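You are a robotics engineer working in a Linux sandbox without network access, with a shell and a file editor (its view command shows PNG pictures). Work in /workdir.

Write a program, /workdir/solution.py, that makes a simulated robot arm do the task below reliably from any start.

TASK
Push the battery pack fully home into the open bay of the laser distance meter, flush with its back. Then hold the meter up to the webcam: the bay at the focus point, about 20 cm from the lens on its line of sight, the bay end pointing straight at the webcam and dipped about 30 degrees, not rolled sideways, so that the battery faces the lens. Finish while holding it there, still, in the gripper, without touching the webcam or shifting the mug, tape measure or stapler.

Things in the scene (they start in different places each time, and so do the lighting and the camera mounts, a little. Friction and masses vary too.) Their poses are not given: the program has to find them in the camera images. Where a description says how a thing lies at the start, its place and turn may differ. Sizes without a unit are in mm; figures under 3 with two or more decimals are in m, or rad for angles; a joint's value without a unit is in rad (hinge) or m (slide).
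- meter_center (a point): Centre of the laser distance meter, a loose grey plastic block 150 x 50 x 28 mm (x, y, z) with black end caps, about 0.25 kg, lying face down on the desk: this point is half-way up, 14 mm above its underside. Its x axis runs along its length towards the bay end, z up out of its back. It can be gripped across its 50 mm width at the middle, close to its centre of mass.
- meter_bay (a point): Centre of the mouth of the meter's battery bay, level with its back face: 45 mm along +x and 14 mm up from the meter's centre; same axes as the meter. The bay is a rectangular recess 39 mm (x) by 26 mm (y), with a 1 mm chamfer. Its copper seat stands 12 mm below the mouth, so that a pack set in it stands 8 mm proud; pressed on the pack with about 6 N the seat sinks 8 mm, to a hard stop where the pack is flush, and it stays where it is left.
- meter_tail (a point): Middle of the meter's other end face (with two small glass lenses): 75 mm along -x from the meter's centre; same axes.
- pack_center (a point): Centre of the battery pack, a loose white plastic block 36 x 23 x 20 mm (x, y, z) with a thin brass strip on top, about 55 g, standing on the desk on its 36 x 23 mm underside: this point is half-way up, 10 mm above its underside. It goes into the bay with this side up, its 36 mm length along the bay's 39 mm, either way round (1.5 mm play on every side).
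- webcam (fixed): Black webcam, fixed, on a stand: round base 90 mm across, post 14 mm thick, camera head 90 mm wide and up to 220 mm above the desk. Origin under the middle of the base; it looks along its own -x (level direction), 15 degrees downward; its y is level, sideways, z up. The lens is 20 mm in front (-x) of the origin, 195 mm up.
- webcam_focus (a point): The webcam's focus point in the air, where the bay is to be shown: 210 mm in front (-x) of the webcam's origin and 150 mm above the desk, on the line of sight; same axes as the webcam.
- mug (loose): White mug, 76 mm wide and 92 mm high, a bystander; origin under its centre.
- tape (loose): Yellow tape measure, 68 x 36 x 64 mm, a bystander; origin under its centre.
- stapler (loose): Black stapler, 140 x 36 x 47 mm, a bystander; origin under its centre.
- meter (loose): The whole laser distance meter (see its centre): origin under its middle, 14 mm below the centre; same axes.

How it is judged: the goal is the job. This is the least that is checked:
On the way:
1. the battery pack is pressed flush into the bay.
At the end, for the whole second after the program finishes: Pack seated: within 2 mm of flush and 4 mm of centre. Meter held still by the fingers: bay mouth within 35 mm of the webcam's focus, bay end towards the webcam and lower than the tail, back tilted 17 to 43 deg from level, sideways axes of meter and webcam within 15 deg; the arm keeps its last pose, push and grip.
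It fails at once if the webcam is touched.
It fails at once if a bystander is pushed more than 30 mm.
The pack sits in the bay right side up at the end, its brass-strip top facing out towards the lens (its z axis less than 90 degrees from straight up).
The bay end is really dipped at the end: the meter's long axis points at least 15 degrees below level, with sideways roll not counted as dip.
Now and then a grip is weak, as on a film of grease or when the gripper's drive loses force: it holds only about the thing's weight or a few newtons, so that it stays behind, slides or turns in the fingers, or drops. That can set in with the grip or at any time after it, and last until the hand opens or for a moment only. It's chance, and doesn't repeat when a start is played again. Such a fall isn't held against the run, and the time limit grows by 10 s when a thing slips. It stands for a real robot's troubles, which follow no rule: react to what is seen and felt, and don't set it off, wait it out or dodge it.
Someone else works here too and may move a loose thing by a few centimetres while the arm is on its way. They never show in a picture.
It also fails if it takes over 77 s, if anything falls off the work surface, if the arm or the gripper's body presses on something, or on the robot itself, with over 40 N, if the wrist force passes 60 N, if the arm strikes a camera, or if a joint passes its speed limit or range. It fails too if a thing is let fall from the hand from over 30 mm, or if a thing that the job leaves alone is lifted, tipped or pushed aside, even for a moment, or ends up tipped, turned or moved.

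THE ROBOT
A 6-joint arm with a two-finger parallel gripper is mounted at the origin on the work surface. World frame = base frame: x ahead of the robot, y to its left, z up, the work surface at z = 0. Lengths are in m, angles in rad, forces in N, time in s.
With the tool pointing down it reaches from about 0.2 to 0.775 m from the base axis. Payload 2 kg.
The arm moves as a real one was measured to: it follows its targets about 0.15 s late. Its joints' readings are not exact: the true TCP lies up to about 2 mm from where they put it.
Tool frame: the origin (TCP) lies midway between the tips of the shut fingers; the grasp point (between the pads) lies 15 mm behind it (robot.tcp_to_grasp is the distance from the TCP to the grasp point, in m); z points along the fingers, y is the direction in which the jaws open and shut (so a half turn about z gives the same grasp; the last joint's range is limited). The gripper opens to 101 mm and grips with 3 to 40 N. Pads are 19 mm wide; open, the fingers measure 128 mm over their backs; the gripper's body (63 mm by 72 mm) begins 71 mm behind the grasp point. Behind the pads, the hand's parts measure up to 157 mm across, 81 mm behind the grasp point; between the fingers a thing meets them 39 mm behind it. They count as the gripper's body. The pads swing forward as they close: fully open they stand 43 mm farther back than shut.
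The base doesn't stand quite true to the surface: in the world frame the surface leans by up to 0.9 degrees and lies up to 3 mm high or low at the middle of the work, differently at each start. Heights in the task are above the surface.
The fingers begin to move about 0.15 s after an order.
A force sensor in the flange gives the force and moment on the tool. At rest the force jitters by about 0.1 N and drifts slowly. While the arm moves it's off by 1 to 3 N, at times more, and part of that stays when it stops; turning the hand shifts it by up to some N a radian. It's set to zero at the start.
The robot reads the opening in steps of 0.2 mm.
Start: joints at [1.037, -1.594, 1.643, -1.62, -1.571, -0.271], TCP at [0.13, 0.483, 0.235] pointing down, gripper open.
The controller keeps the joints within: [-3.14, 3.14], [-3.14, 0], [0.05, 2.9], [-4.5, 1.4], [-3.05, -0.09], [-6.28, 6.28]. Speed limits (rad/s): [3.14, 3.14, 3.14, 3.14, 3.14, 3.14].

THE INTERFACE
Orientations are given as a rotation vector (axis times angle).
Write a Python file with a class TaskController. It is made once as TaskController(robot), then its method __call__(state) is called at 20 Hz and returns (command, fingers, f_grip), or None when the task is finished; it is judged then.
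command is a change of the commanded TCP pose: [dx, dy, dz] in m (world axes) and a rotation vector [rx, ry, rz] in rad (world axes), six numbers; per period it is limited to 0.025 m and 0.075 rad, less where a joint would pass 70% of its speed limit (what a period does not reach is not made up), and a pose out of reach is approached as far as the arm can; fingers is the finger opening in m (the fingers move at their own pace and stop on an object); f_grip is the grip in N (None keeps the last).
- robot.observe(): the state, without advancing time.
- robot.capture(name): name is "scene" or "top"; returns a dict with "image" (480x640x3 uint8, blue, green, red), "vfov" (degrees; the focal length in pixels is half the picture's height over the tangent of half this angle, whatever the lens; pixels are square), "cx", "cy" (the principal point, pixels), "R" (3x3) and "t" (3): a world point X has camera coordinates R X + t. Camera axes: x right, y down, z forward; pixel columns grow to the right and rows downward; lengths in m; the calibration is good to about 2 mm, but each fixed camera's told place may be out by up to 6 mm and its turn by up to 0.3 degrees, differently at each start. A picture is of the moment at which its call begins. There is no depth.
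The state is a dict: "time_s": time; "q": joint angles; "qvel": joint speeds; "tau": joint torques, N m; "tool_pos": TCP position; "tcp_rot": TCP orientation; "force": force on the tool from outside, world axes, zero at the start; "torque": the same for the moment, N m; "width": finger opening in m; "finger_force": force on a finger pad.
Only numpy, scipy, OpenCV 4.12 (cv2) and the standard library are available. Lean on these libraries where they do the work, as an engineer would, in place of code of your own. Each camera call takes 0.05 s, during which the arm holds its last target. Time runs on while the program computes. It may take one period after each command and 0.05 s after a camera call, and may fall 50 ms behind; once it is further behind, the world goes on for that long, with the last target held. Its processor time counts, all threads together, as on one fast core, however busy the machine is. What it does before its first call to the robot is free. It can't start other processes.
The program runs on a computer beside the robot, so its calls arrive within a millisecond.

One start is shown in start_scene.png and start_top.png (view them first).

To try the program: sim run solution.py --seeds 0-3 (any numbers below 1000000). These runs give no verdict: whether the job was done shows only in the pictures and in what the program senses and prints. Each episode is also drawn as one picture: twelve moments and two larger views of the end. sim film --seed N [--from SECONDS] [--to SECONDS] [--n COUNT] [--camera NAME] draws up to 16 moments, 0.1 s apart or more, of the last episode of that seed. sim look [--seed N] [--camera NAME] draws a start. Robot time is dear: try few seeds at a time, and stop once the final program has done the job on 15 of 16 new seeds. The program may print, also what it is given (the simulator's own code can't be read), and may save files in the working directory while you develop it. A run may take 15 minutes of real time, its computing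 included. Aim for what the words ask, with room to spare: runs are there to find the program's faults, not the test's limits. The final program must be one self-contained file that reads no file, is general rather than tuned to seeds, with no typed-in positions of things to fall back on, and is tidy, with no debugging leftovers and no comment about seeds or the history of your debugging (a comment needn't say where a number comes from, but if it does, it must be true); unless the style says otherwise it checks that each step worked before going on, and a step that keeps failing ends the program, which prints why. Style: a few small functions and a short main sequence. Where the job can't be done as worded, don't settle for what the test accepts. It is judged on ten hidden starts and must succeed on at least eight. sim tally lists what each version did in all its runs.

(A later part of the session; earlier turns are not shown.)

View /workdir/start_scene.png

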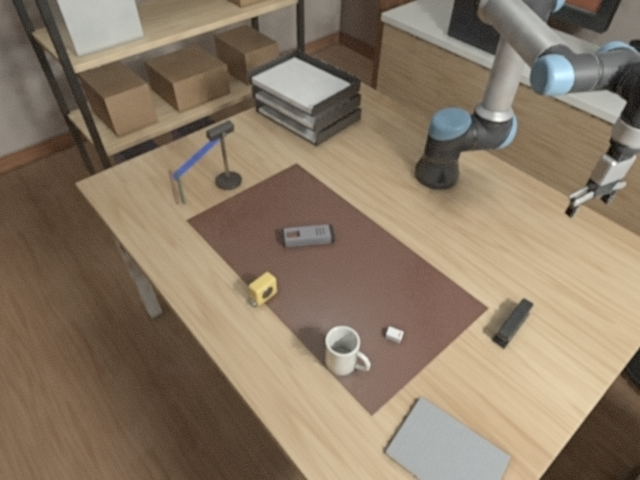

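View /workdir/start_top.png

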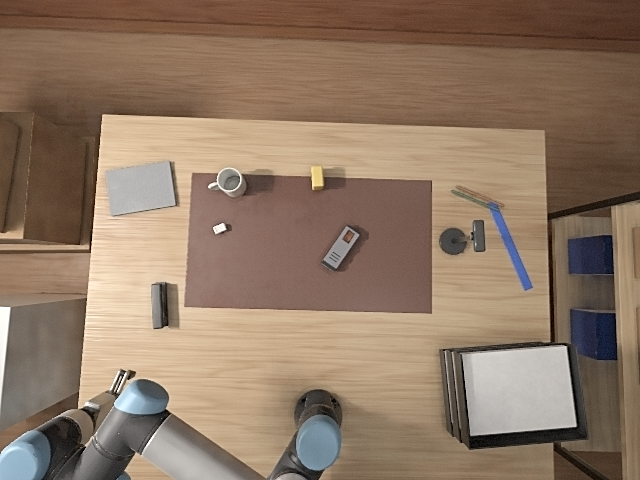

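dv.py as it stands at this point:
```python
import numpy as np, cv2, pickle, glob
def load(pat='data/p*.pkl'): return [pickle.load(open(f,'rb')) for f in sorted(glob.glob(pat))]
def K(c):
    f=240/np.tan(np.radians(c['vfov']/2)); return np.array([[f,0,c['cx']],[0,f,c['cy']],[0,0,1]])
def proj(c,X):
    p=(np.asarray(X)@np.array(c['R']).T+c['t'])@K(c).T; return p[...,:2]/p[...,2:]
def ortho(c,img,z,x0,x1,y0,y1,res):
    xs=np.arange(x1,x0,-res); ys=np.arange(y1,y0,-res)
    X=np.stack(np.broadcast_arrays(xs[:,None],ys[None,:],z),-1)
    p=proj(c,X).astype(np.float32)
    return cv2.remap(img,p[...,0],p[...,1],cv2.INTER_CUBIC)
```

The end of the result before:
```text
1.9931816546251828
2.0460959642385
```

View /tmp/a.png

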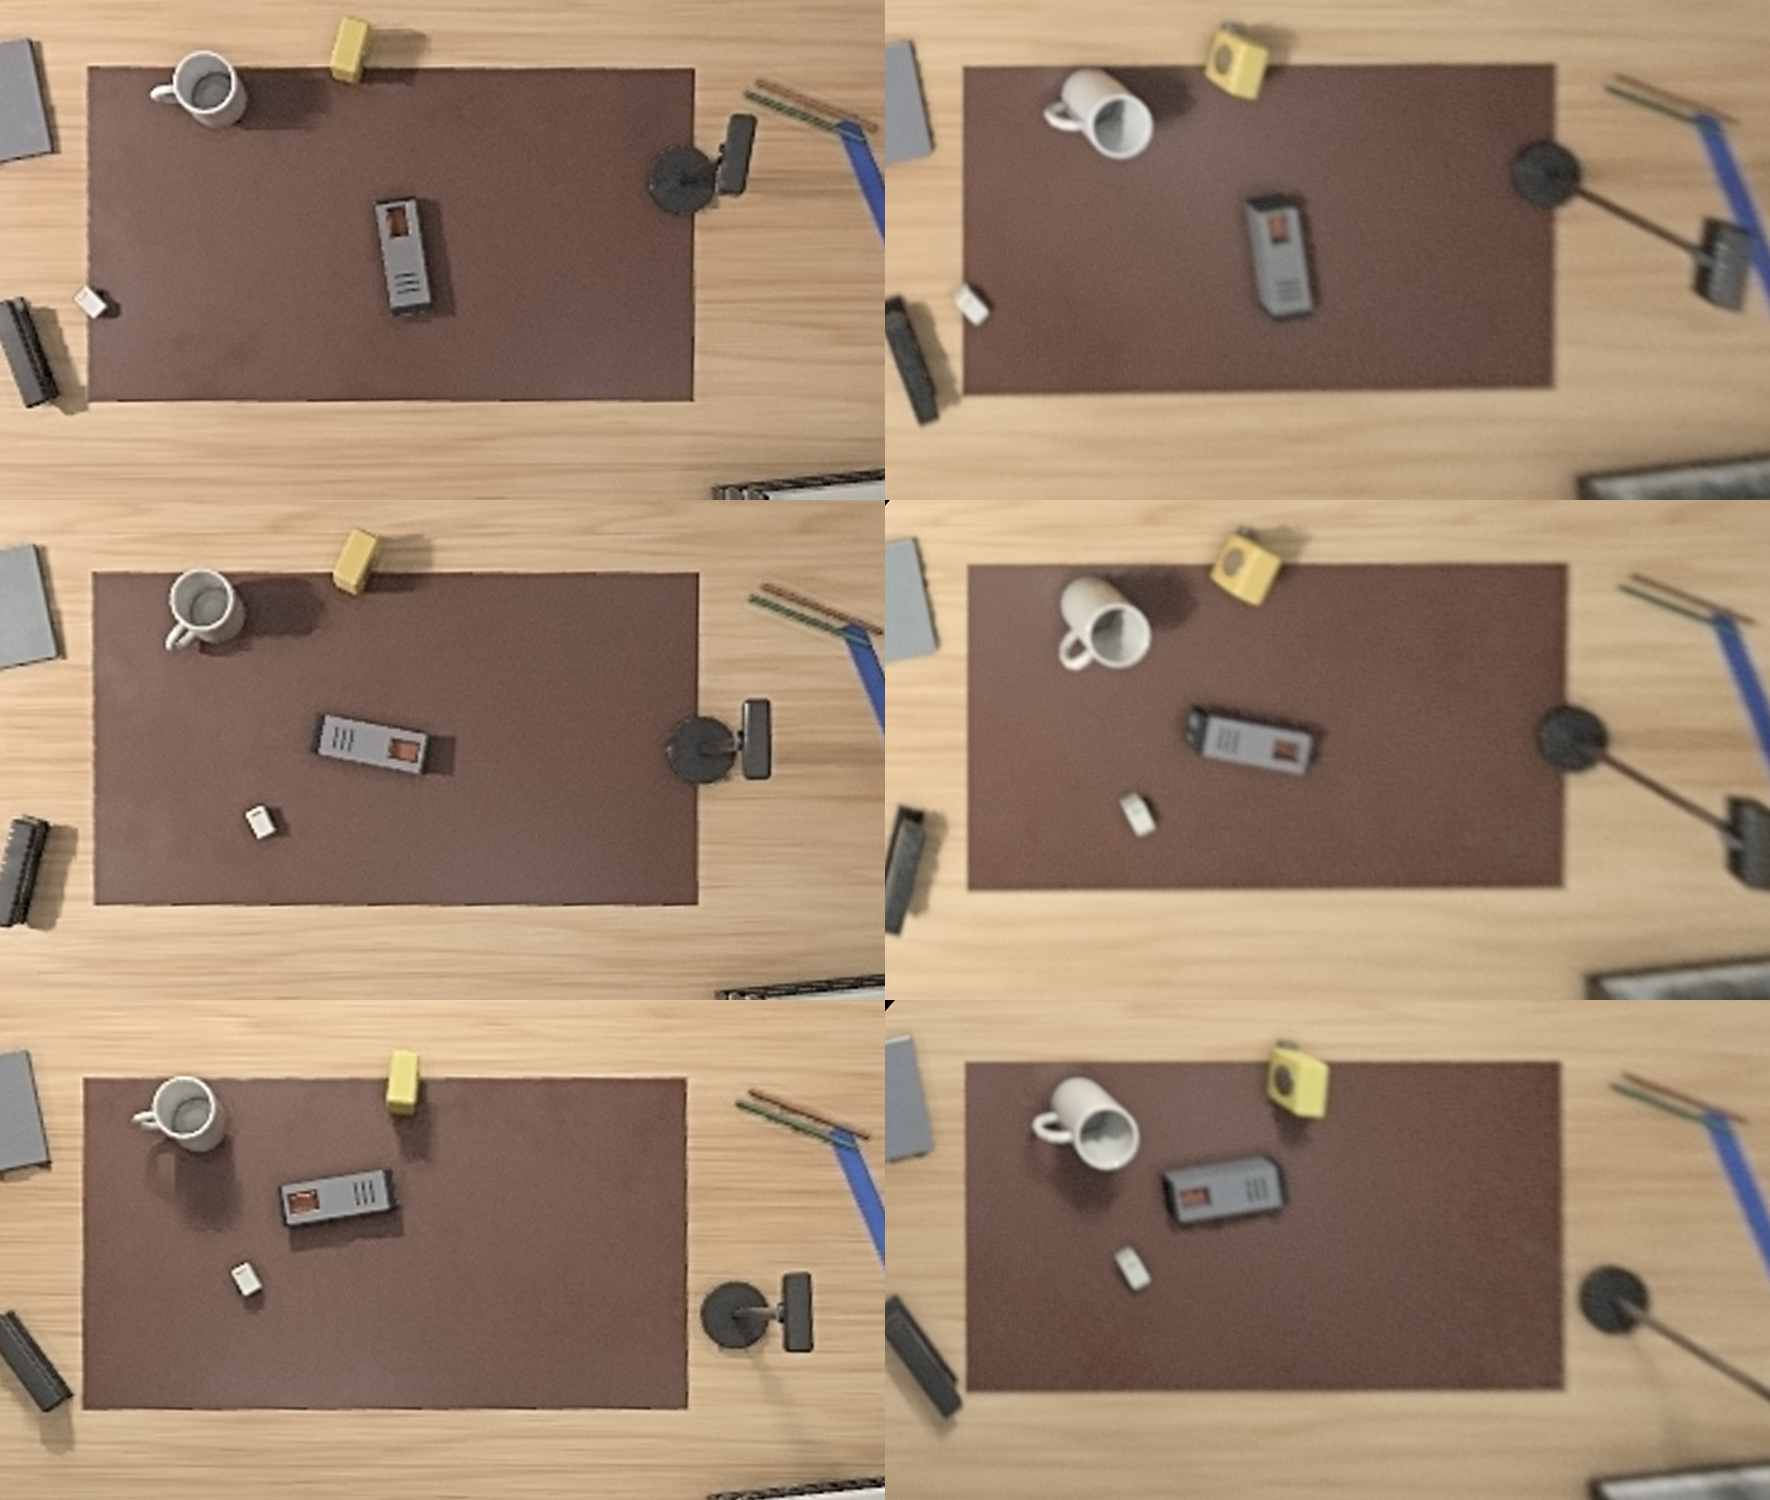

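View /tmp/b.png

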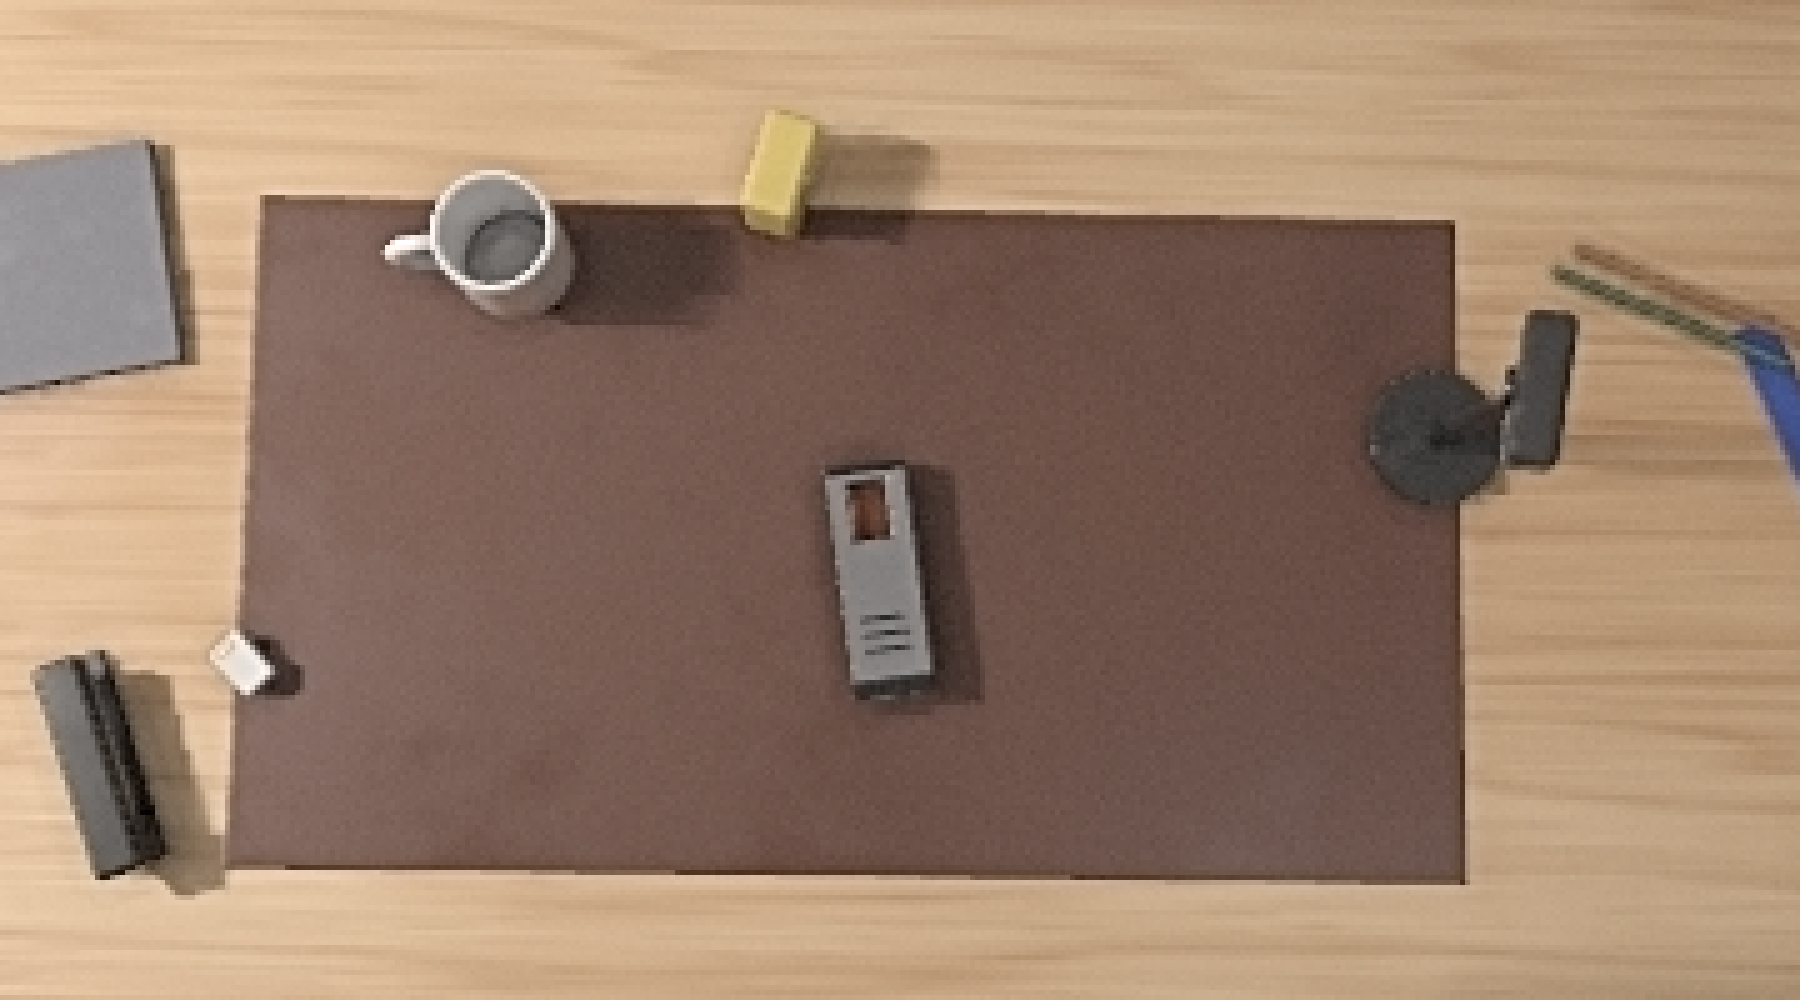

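```bash
cd /workdir; mkdir -p looks; for s in $(seq 100 135); do f=$(sim look --seed $s --camera top | awk '{print $2}'); mv $f looks/top_$s.png; done; python3 -c "
from dv import *
im=[cv2.imread(f)[140:360,120:520] for f in sorted(glob.glob('looks/top_*'))]
cv2.imwrite('/tmp/a.png',np.vstack([np.hstack(im[i:i+4]) for i in range(0,36,4)]))
D=load()
o=[]
for d in D:
    c=d['top'][0]; im=c['image']
    hsv=cv2.cvtColor(im,cv2.COLOR_BGR2HSV)
    m=((hsv[...,1]<45)&(hsv[...,2]>100)).astype(np.uint8); m[:195]=0;m[310:]=0;m[:,:180]=0;m[:,400:]=0
    n,l,st,ce=cv2.connectedComponentsWithStats(m); i=1+np.argmax(st[1:,4]); x,y=ce[i].astype(int)
    o.append(cv2.resize(im[y-32:y+32,x-32:x+32],None,fx=9,fy=9,interpolation=0))
cv2.imwrite('/tmp/b.png',np.vstack([np.hstack(o[:3]),np.hstack(o[3:])]))
"
```

View /tmp/a.png

View /tmp/b.png

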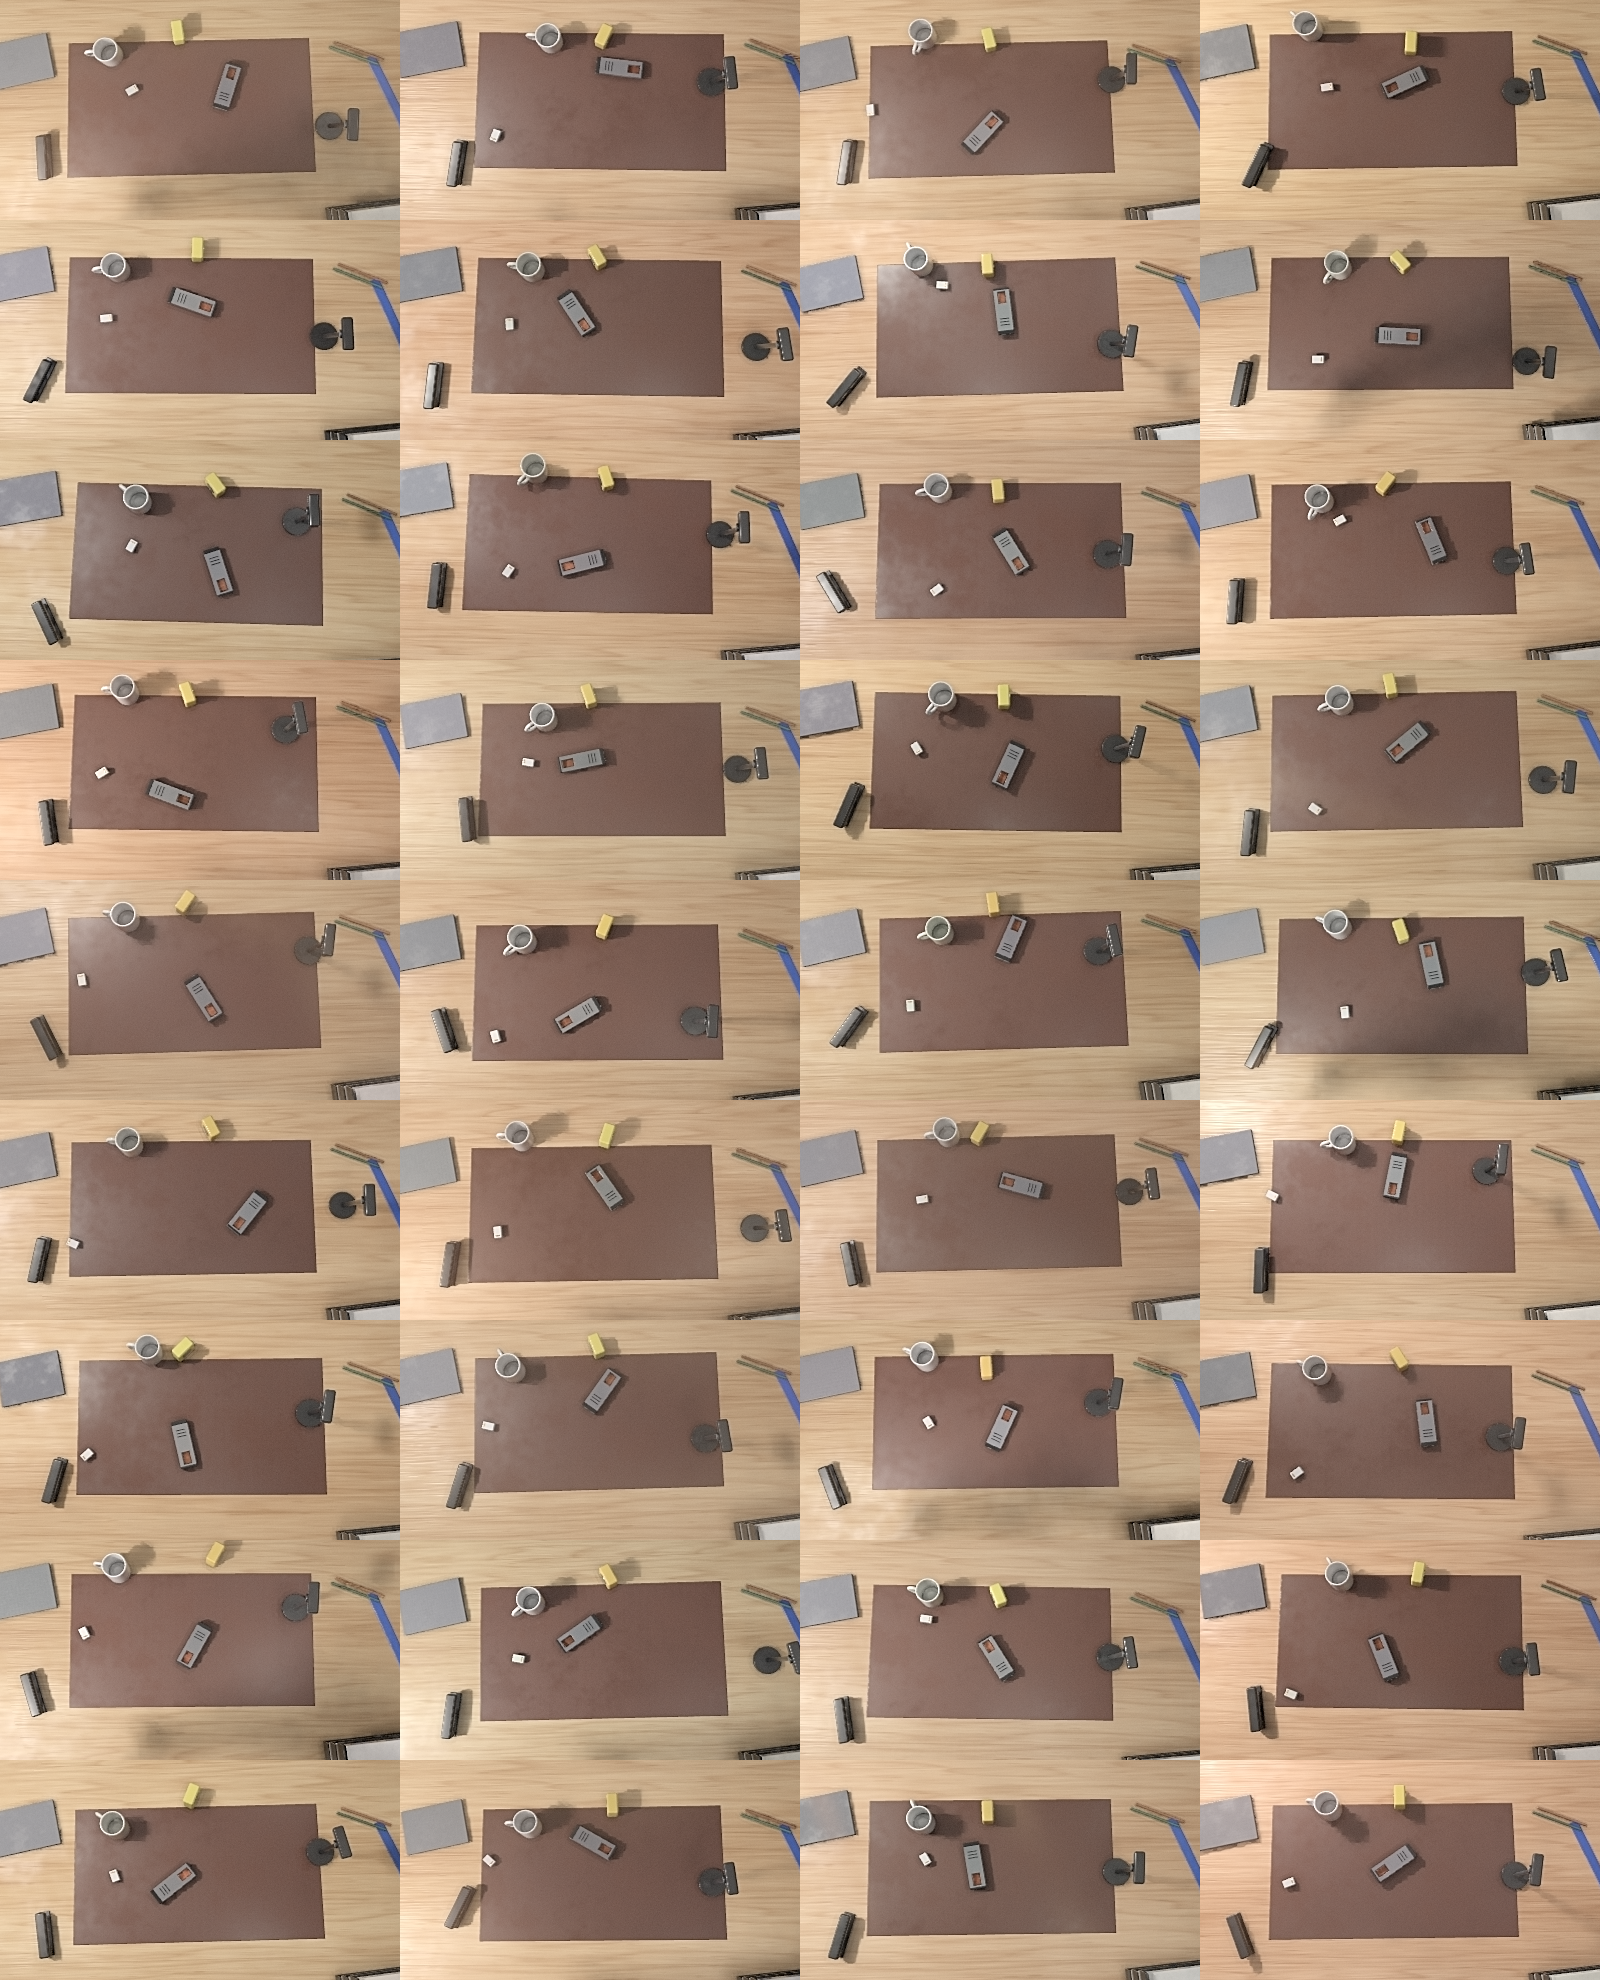

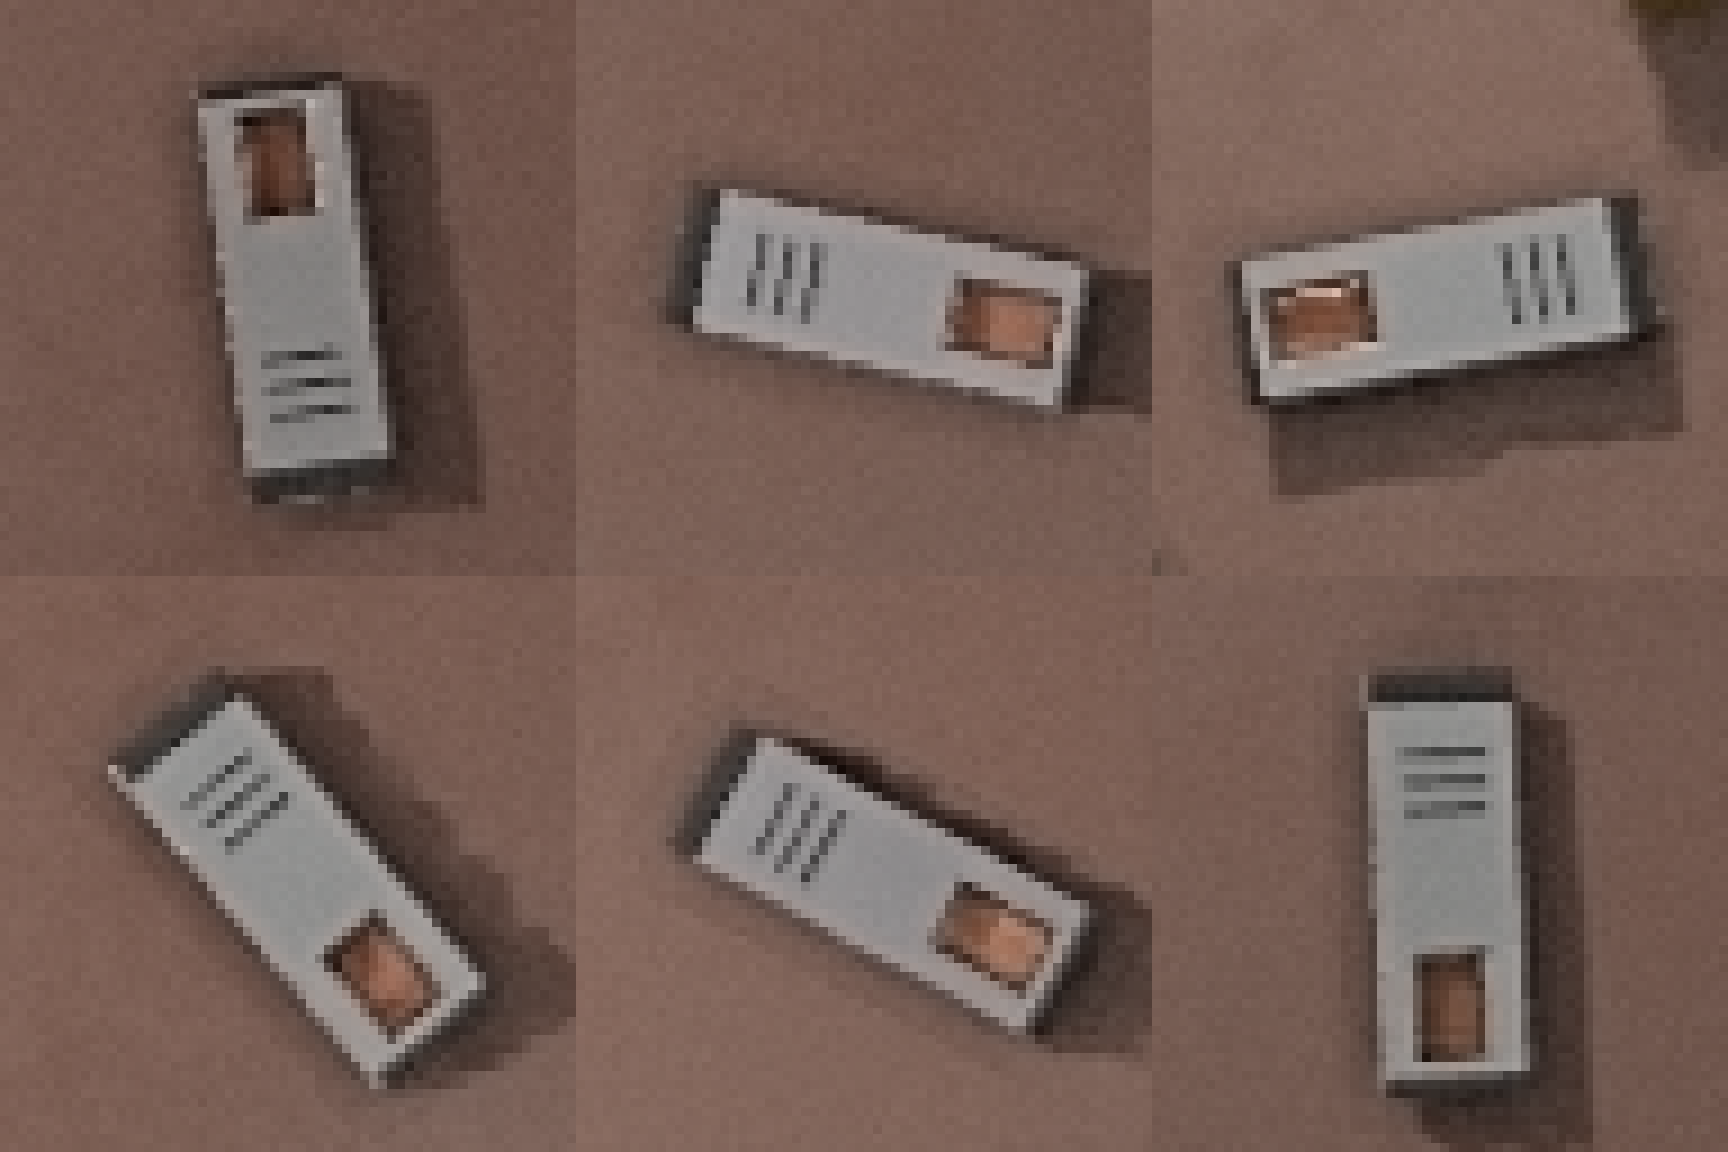

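```bash
cd /workdir; cat > exp1.py <<'E'
import numpy as np, pickle
from scipy.spatial.transform import Rotation as Ro
class TaskController:
    def __init__(s, robot):
        s.r=robot; s.st=robot.observe(); s.p=s.st['tool_pos'].copy(); s.R=Ro.from_rotvec(s.st['tcp_rot']); s.w=.1; s.f=20; s.log=[]; s.im=[]; s.g=s.main()
    def __call__(s,st):
        s.st=st; s.log.append((st,s.p.copy(),s.w))
        c=next(s.g,None)
        if c is None: pickle.dump((s.log,s.im),open('/workdir/data/exp1.pkl','wb'))
        return c
    def step(s,p,R=None):
        R=R or s.R; c=np.r_[p-s.p,(R*s.R.inv()).as_rotvec()]; s.p=np.array(p,float); s.R=R
        yield c,s.w,s.f
    def wait(s,n):
        for _ in range(n): yield from s.step(s.p)
    def move(s,p,R=None,n=None):
        p=np.array(p);p0=s.p;R0=s.R;rv=((R or R0)*R0.inv()).as_rotvec()
        n=n or int(max(np.linalg.norm(p-p0)/.012,np.linalg.norm(rv)/.04,6))
        for i in range(1,n+1):
            u=.5-.5*np.cos(np.pi*i/n); yield from s.step(p0+u*(p-p0),Ro.from_rotvec(u*rv)*R0)
        yield from s.wait(8)
    def touch(s,v):
        f0=s.st['force'][2]; k=len(s.log)
        while s.st['force'][2]-f0<4 and s.p[2]>-.06: yield from s.step(s.p-[0,0,v*.05])
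        z=s.st['tool_pos'][2]
        yield from s.step(s.st['tool_pos']*[0,0,1]+s.p*[1,1,0])
        yield from s.wait(10)
        print('w',s.st['width'],'v',v,'z',z)
        print(' '.join(f"{l[0]['tool_pos'][2]*1e3:.2f}/{l[1][2]*1e3:.1f}/{l[0]['force'][2]-f0:.1f}" for l in s.log[-17:]))
    def main(s):
        s.w=0
        yield from s.move([.45,.15,.03],Ro.from_rotvec([np.pi,0,0])*Ro.from_euler('z',-np.pi/2))
        for w,v,z in ((0,.01,.012),(0,.02,.012),(.023,.015,.01),(.045,.015,.005),(.06,.015,0),(.08,.015,-.008)):
            s.w=w
            yield from s.wait(10)
            yield from s.move([.45,.15,z])
            yield from s.touch(v)
            s.im.append({n:s.r.capture(n) for n in ('top','scene')})
            yield from s.move([.45,.15,.02])
E
sim run exp1.py --seeds 2; python3 -c "
import pickle,numpy as np
np.set_printoptions(precision=4,suppress=True,linewidth=200)
log,im=pickle.load(open('data/exp1.pkl','rb'))
for st,p,w in log[:75:2]: print(round(st['time_s'],2),(st['tool_pos']-p)*1e3,st['width'],st['finger_force'],st['force'],st['torque'])
"
```

```text
seed 2: ran (25.1 s)
  peaks (forces smoothed over 0.04 s; joint_speed as a share of its limit): {'wrist_N': 45.89, 'joint_speed': 0.32}
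  printed:
    w 0.0 v 0.01 z -0.0002983162286359
    1.90/0.5/-0.7 1.39/-0.0/-0.5 0.90/-0.5/-0.6 0.40/-1.0/-1.0 -0.12/-1.5/2.9 -0.30/-2.0/21.2 -0.36/-0.3/31.8 -0.26/-0.3/19.9 -0.19/-0.3/11.4 -0.16/-0.3/7.3 -0.14/-0.3/6.0 -0.13/-0.3/5.1 -0.12/-0.3/4.6 -0.10/-0.3/4.4 -0.12/-0.3/4.4 -0.11/-0.3/4.4 -0.12/-0.3/4.2
    w 0.0 v 0.02 z -0.00024338188311842993
    4.75/2.0/0.5 3.75/1.0/0.4 2.76/-0.0/0.2 1.75/-1.0/0.2 0.77/-2.0/0.3 -0.24/-3.0/17.2 -0.47/-0.2/44.1 -0.31/-0.2/27.4 -0.21/-0.2/13.7 -0.17/-0.2/8.0 -0.13/-0.2/5.6 -0.13/-0.2/4.6 -0.11/-0.2/3.9 -0.11/-0.2/3.6 -0.10/-0.2/3.5 -0.10/-0.2/3.3 -0.10/-0.2/3.5
    w 0.023001 v 0.015 z -0.0021612704705443637
    1.58/-0.5/-0.1 0.82/-1.2/-0.1 0.09/-2.0/0.3 -0.68/-2.8/0.5 -1.43/-3.5/0.4 -2.16/-4.2/14.3 -2.34/-2.2/34.8 -2.23/-2.2/21.7 -2.13/-2.2/11.3 -2.08/-2.2/6.8 -2.06/-2.2/5.1 -2.03/-2.2/4.1 -2.03/-2.2/3.6 -2.03/-2.2/3.5 -2.03/-2.2/3.3 -2.04/-2.2/3.4 -2.04/-2.2/3.1
    w 0.045066999999999996 v 0.015 z -0.006752905707696112
    -3.42/-5.5/0.4 -4.18/-6.2/0.0 -4.92/-7.0/-0.2 -5.67/-7.7/0.1 -6.42/-8.5/1.8 -6.75/-9.2/33.5 -6.88/-6.8/49.6 -6.75/-6.8/31.7 -6.61/-6.8/18.2 -6.57/-6.8/12.3 -6.54/-6.8/9.7 -6.52/-6.8/8.8 -6.50/-6.8/8.0 -6.50/-6.8/7.9 -6.49/-6.8/7.8 -6.49/-6.8/7.5 -6.49/-6.8/7.6
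    w 0.060027 v 0.015 z -0.011381280000418229
    -7.67/-9.8/-0.5 -8.42/-10.5/0.1 -9.18/-11.3/0.4 -9.93/-12.0/-0.2 -10.67/-12.8/0.2 -11.38/-13.5/13.9 -11.60/-11.4/34.5 -11.49/-11.4/21.6 -11.36/-11.4/11.3 -11.31/-11.4/6.8 -11.30/-11.4/5.0 -11.27/-11.4/4.2 -11.26/-11.4/3.7 -11.27/-11.4/3.5 -11.25/-11.4/3.5 -11.24/-11.4/3.4 -11.26/-11.4/3.5
    w 0.080036 v 0.015 z -0.021425757249388326
    -17.92/-20.0/0.6 -18.68/-20.8/0.4 -19.42/-21.5/0.4 -20.18/-22.3/0.2 -20.94/-23.0/0.5 -21.43/-23.8/26.1 -21.63/-21.4/42.3 -21.53/-21.4/26.6 -21.37/-21.4/15.8 -21.29/-21.4/10.7 -21.24/-21.4/8.7 -21.23/-21.4/7.6 -21.22/-21.4/7.1 -21.19/-21.4/6.8 -21.19/-21.4/6.8 -21.19/-21.4/6.8 -21.19/-21.4/6.9
seed 2 drawn, picture: /workdir/pics/film_7_2.png
1 run
0.0 [0. 0. 0.] 0.100793 0.0 [0. 0. 0.] [-0.0001  0.001   0.0008]
0.1 [-1.6366  1.7405  1.0885] 0.100793 0.0 [-0.145   0.1129 -0.2746] [0.0285 0.0277 0.0027]
0.2 [-5.5205  5.7553  3.512 ] 0.098175 0.0 [-0.9197  0.2956 -0.0625] [ 0.0502  0.0572 -0.0088]
0.3 [-9.9758 10.4887  6.4503] 0.09013399999999999 0.0 [-0.9291  0.4839  0.0177] [0.0618 0.0656 0.0026]
0.4 [-14.3684  15.164    9.3129] 0.07872699999999999 0.0 [-1.1245  0.5372 -0.1974] [0.0563 0.049  0.0027]
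0.5 [-18.4484  19.577   12.0202] 0.064141 0.0 [-0.6484 -0.0434  0.2392] [ 0.0533  0.0587 -0.0073]
0.6 [-22.1087  23.5765  14.4743] 0.047311 0.0 [-1.2183  0.7481 -0.0435] [0.0586 0.0566 0.0076]
0.7 [-25.2423  27.0951  16.6023] 0.032351 0.0 [0.7426 1.053  0.664 ] [0.0379 0.0397 0.0005]
0.8 [-27.8129  30.0017  18.3432] 0.019635 0.0 [-0.9052  0.4447  1.8945] [0.0425 0.0308 0.0023]
0.9 [-29.7659  32.2772  19.6622] 0.006919 0.0 [ 0.2353 -0.7973  0.655 ] [ 0.0263  0.0205 -0.0037]
1.0 [-31.0637  33.8132  20.5287] 0.0 0.0 [-0.3468  1.1842  1.4058] [ 0.0142  0.0114 -0.0006]
1.1 [-31.6824  34.6197  20.9352] -0.0 0.0 [ 0.0337 -0.1137  0.6629] [0.0121 0.0065 0.0014]
1.2 [-31.631   34.6471  20.8508] -0.0 0.0 [-1.4312  0.1061 -0.2033] [-0.0039 -0.0015  0.0149]
1.3 [-30.8846  33.8849  20.3871] -0.0 0.0 [ 0.0785 -1.5374 -0.3399] [-0.0166 -0.0187 -0.    ]
1.4 [-29.4692  32.3377  19.4578] -0.0 0.0 [ 1.0741 -1.248  -1.6941] [-0.0231 -0.0205  0.0049]
1.5 [-27.4339  30.0432  18.1023] -0.0 0.0 [ 0.899  -0.7398 -1.0623] [-0.0386 -0.0394 -0.0025]
1.6 [-24.7658  27.0275  16.3305] -0.0 0.0 [ 0.4154  1.2857 -0.4557] [-0.0492 -0.0466  0.0081]
1.7 [-21.5576  23.42    14.1958] -0.0 0.0 [ 0.3052 -0.5006 -0.8005] [-0.0494 -0.0497  0.0035]
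1.8 [-17.8675  19.2763  11.7039] -0.0 0.0 [-0.0557  0.0051 -0.2741] [-0.0527 -0.0594  0.0041]
1.9 [-13.7353  14.7195   8.9572] -0.0 0.0 [-0.2628 -0.2048  1.4173] [-0.0669 -0.0584  0.0113]
2.0 [-9.2972  9.8469  5.9806] -0.0 0.0 [-0.7288  0.8803 -0.4891] [-0.0721 -0.0591  0.0162]
2.1 [-4.6037  4.795   2.8859] -0.0 0.0 [ 0.4126 -0.0592 -0.4929] [-0.0658 -0.0688  0.0113]
2.2 [-1.4077  1.4113  0.8723] -0.0 0.0 [-0.2494  0.3159  0.0232] [-0.0396 -0.0429  0.0024]
2.3 [-0.3776  0.354   0.1987] -0.0 0.0 [-0.1137  0.5639  0.3035] [-0.0118 -0.0252  0.0109]
2.4 [-0.1038  0.0839  0.0416] -0.0 0.0 [-0.2629  0.4635  0.5907] [ 0.0074 -0.0095  0.0121]
2.5 [-0.0016  0.0205  0.0358] -0.0 0.0 [-0.363   0.4965  0.1611] [-0.0073 -0.0058  0.0107]
2.6 [0.0013 0.0002 0.007 ] -0.0 0.0 [-0.2105  0.3139  0.2478] [-0.0024 -0.0022 -0.0002]
2.7 [ 0.0163 -0.0008  0.0172] -0.0 0.0 [-0.3845  0.3321  0.4786] [ 0.003  -0.0016  0.0018]
2.8 [0.0013 0.0002 0.007 ] -0.0 0.0 [-0.3344  0.6998  0.277 ] [-0.0036 -0.0085  0.0099]
2.9 [0.0061 0.0018 0.004 ] -0.0 0.0 [-0.3306  0.3549  0.142 ] [ 0.0042 -0.0003 -0.0015]
3.0 [ 0.015  -0.0088  0.0117] -0.0 0.0 [-0.1141  0.4896  0.4391] [-0.0022 -0.0055  0.0097]
3.1 [0.063  0.0158 4.2259] -0.0 0.0 [-0.1611  0.5277  0.3883] [-0.0046  0.008   0.0014]
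3.2 [0.1434 0.0147 9.8023] -0.0 0.0 [-0.2921 -0.1153  1.0106] [-0.0024 -0.0022  0.0078]
3.3 [0.1081 0.0039 7.541 ] -0.0 0.0 [ 0.4105 -0.5604  0.4808] [ 0.0087 -0.0087 -0.0021]
3.4 [-0.024  -0.0022  2.4575] -0.0 0.0 [0.5211 0.1115 0.0508] [ 0.0003 -0.0101  0.0044]
3.5 [-0.0854 -0.0098  0.602 ] -0.0 0.0 [ 0.2173 -0.2304  0.5383] [ 0.0006 -0.0129 -0.002 ]
3.6 [-0.0132  0.0077  0.16  ] -0.0 0.0 [ 0.2589 -0.1824  0.8942] [ 0.0037 -0.0113 -0.0019]
3.7 [0.0029 0.0057 0.0487] -0.0 0.0 [ 0.148  -0.2151  0.8788] [ 0.0022 -0.0081  0.0002]
```

View /workdir/pics/film_7_2.png

```bash
cd /workdir; python3 -c "
from dv import *
log,im=pickle.load(open('data/exp1.pkl','rb'))
a=np.hstack([im[3]['top']['image'],im[3]['scene']['image']])
o=[]
for i in (0,3,5):
    c=im[i]['scene']; u,v=proj(c,[.45,.15,.07]).astype(int)
    o.append(cv2.resize(c['image'][v-60:v+50,u-40:u+40],(426,586),interpolation=cv2.INTER_CUBIC))
b=np.hstack(o); b=cv2.resize(b,(1280,586))
cv2.imwrite('/tmp/a.png',np.vstack([a,b]))
"; sim film --seed 2 --camera xx
```

View /tmp/a.png

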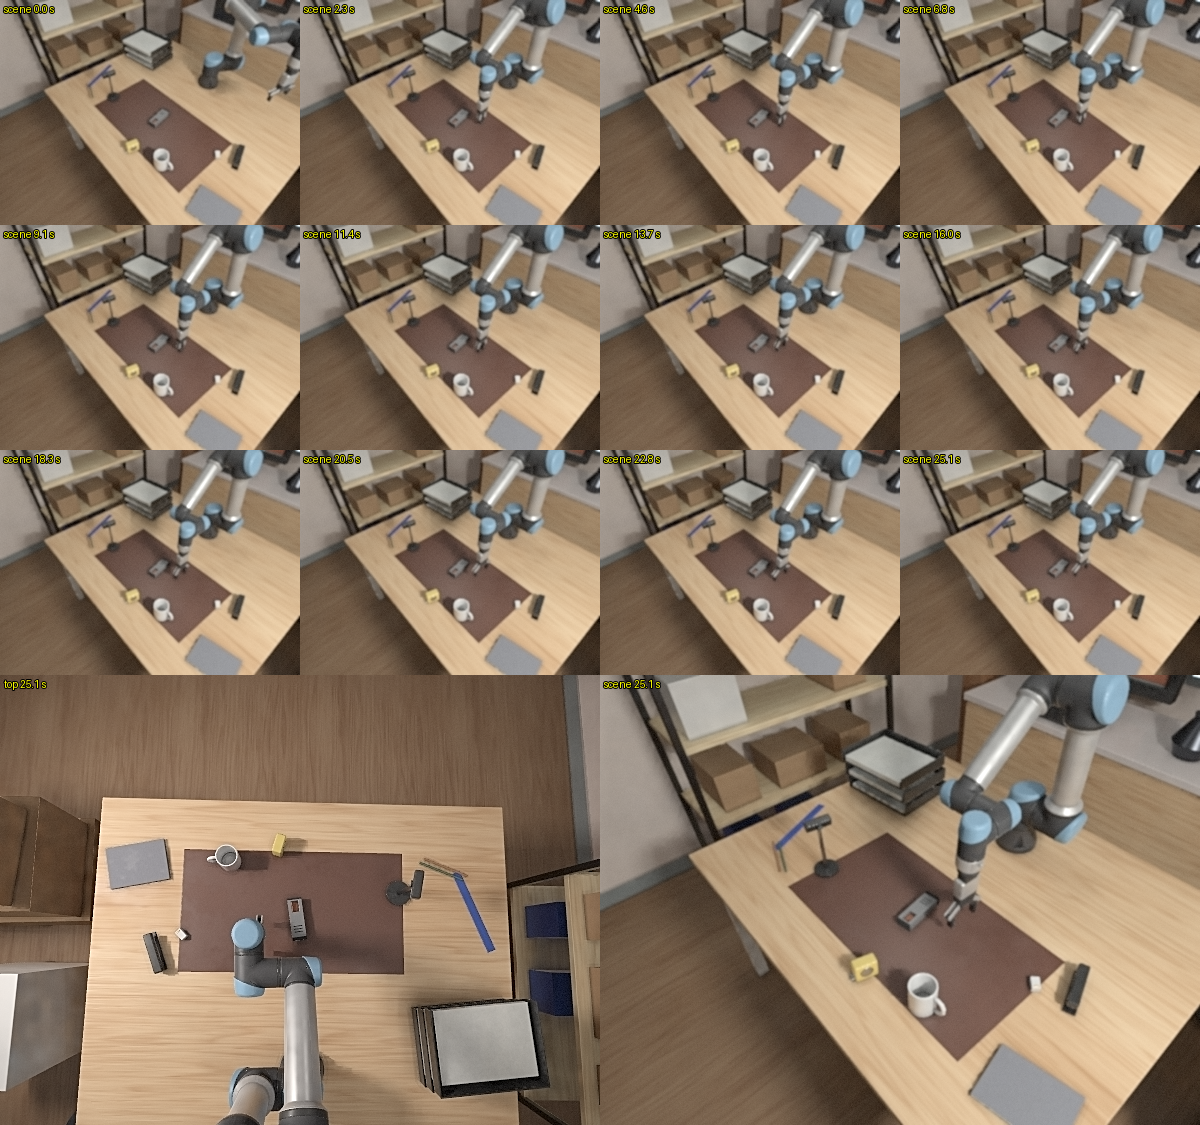

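```text
refused: cameras: scene, top
```

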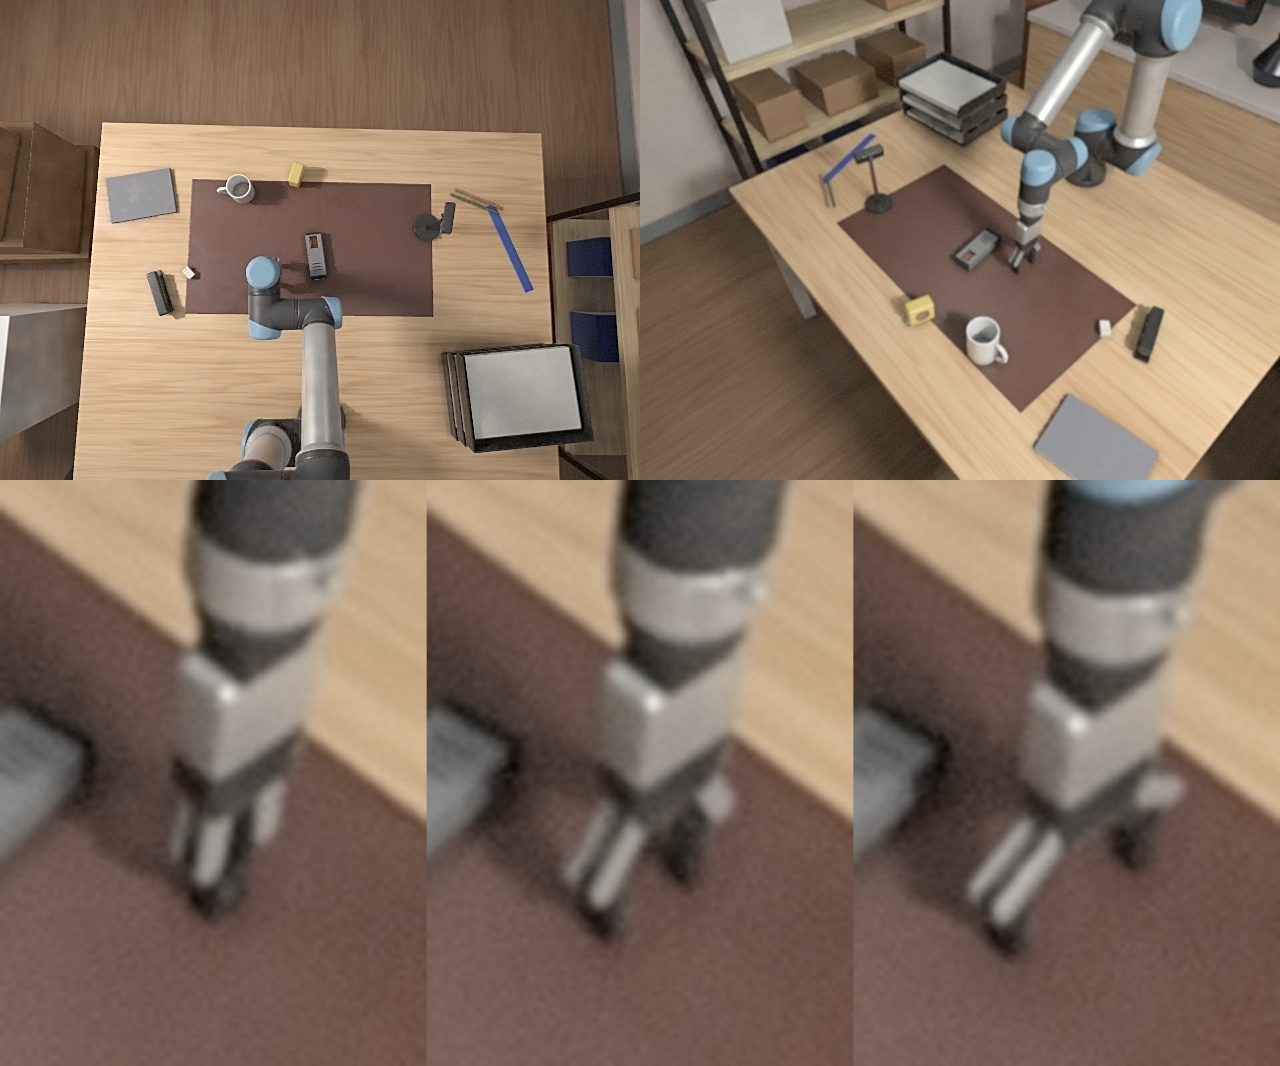

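```bash
cd /workdir; cat > mk.py <<'E'
# offline views: calibration of the look pictures recovered from the mat's corners
from dv import *
D=load()
def corners(im):
    b,g,r=cv2.split(cv2.GaussianBlur(im,(0,0),1).astype(float))
    m=((g/r<.83)&(g<135)|(g<100)).astype(np.uint8)
    m[:150]=0;m[335:]=0;m[:,:175]=0;m[:,470:]=0
    m=cv2.morphologyEx(m,cv2.MORPH_CLOSE,np.ones((3,3)))
    return m
c0=D[0]['top'][0]
V=[]
for f in sorted(glob.glob('looks/top_*')):
    c=dict(c0); c['image']=cv2.imread(f); V.append(c)
pickle.dump([d['top'][0] for d in D]+V,open('data/views.pk','wb'))
E
python3 mk.py; python3 -c "
from dv import *
V=pickle.load(open('data/views.pk','rb'))
o=[]
for i in (0,6,12,17,22,36):
    im=ortho(V[i],V[i]['image'],.02,.25,.8,-.55,.55,.0025).astype(np.float32)
    b,g,r=cv2.split(im)
    red=(r-b)/(r+b+1)
    o.append(np.hstack([b,np.clip(np.minimum(b,2*b-r),0,255),np.clip(red*600+40,0,255),np.clip((r-g)*4+40,0,255)]))
cv2.imwrite('/tmp/a.png',np.vstack(o))
"
```

View /tmp/a.png

```text
[ WARN:0@0.221] global loadsave.cpp:1063 imwrite_ Unsupported depth image for selected encoder is fallbacked to CV_8U.
```

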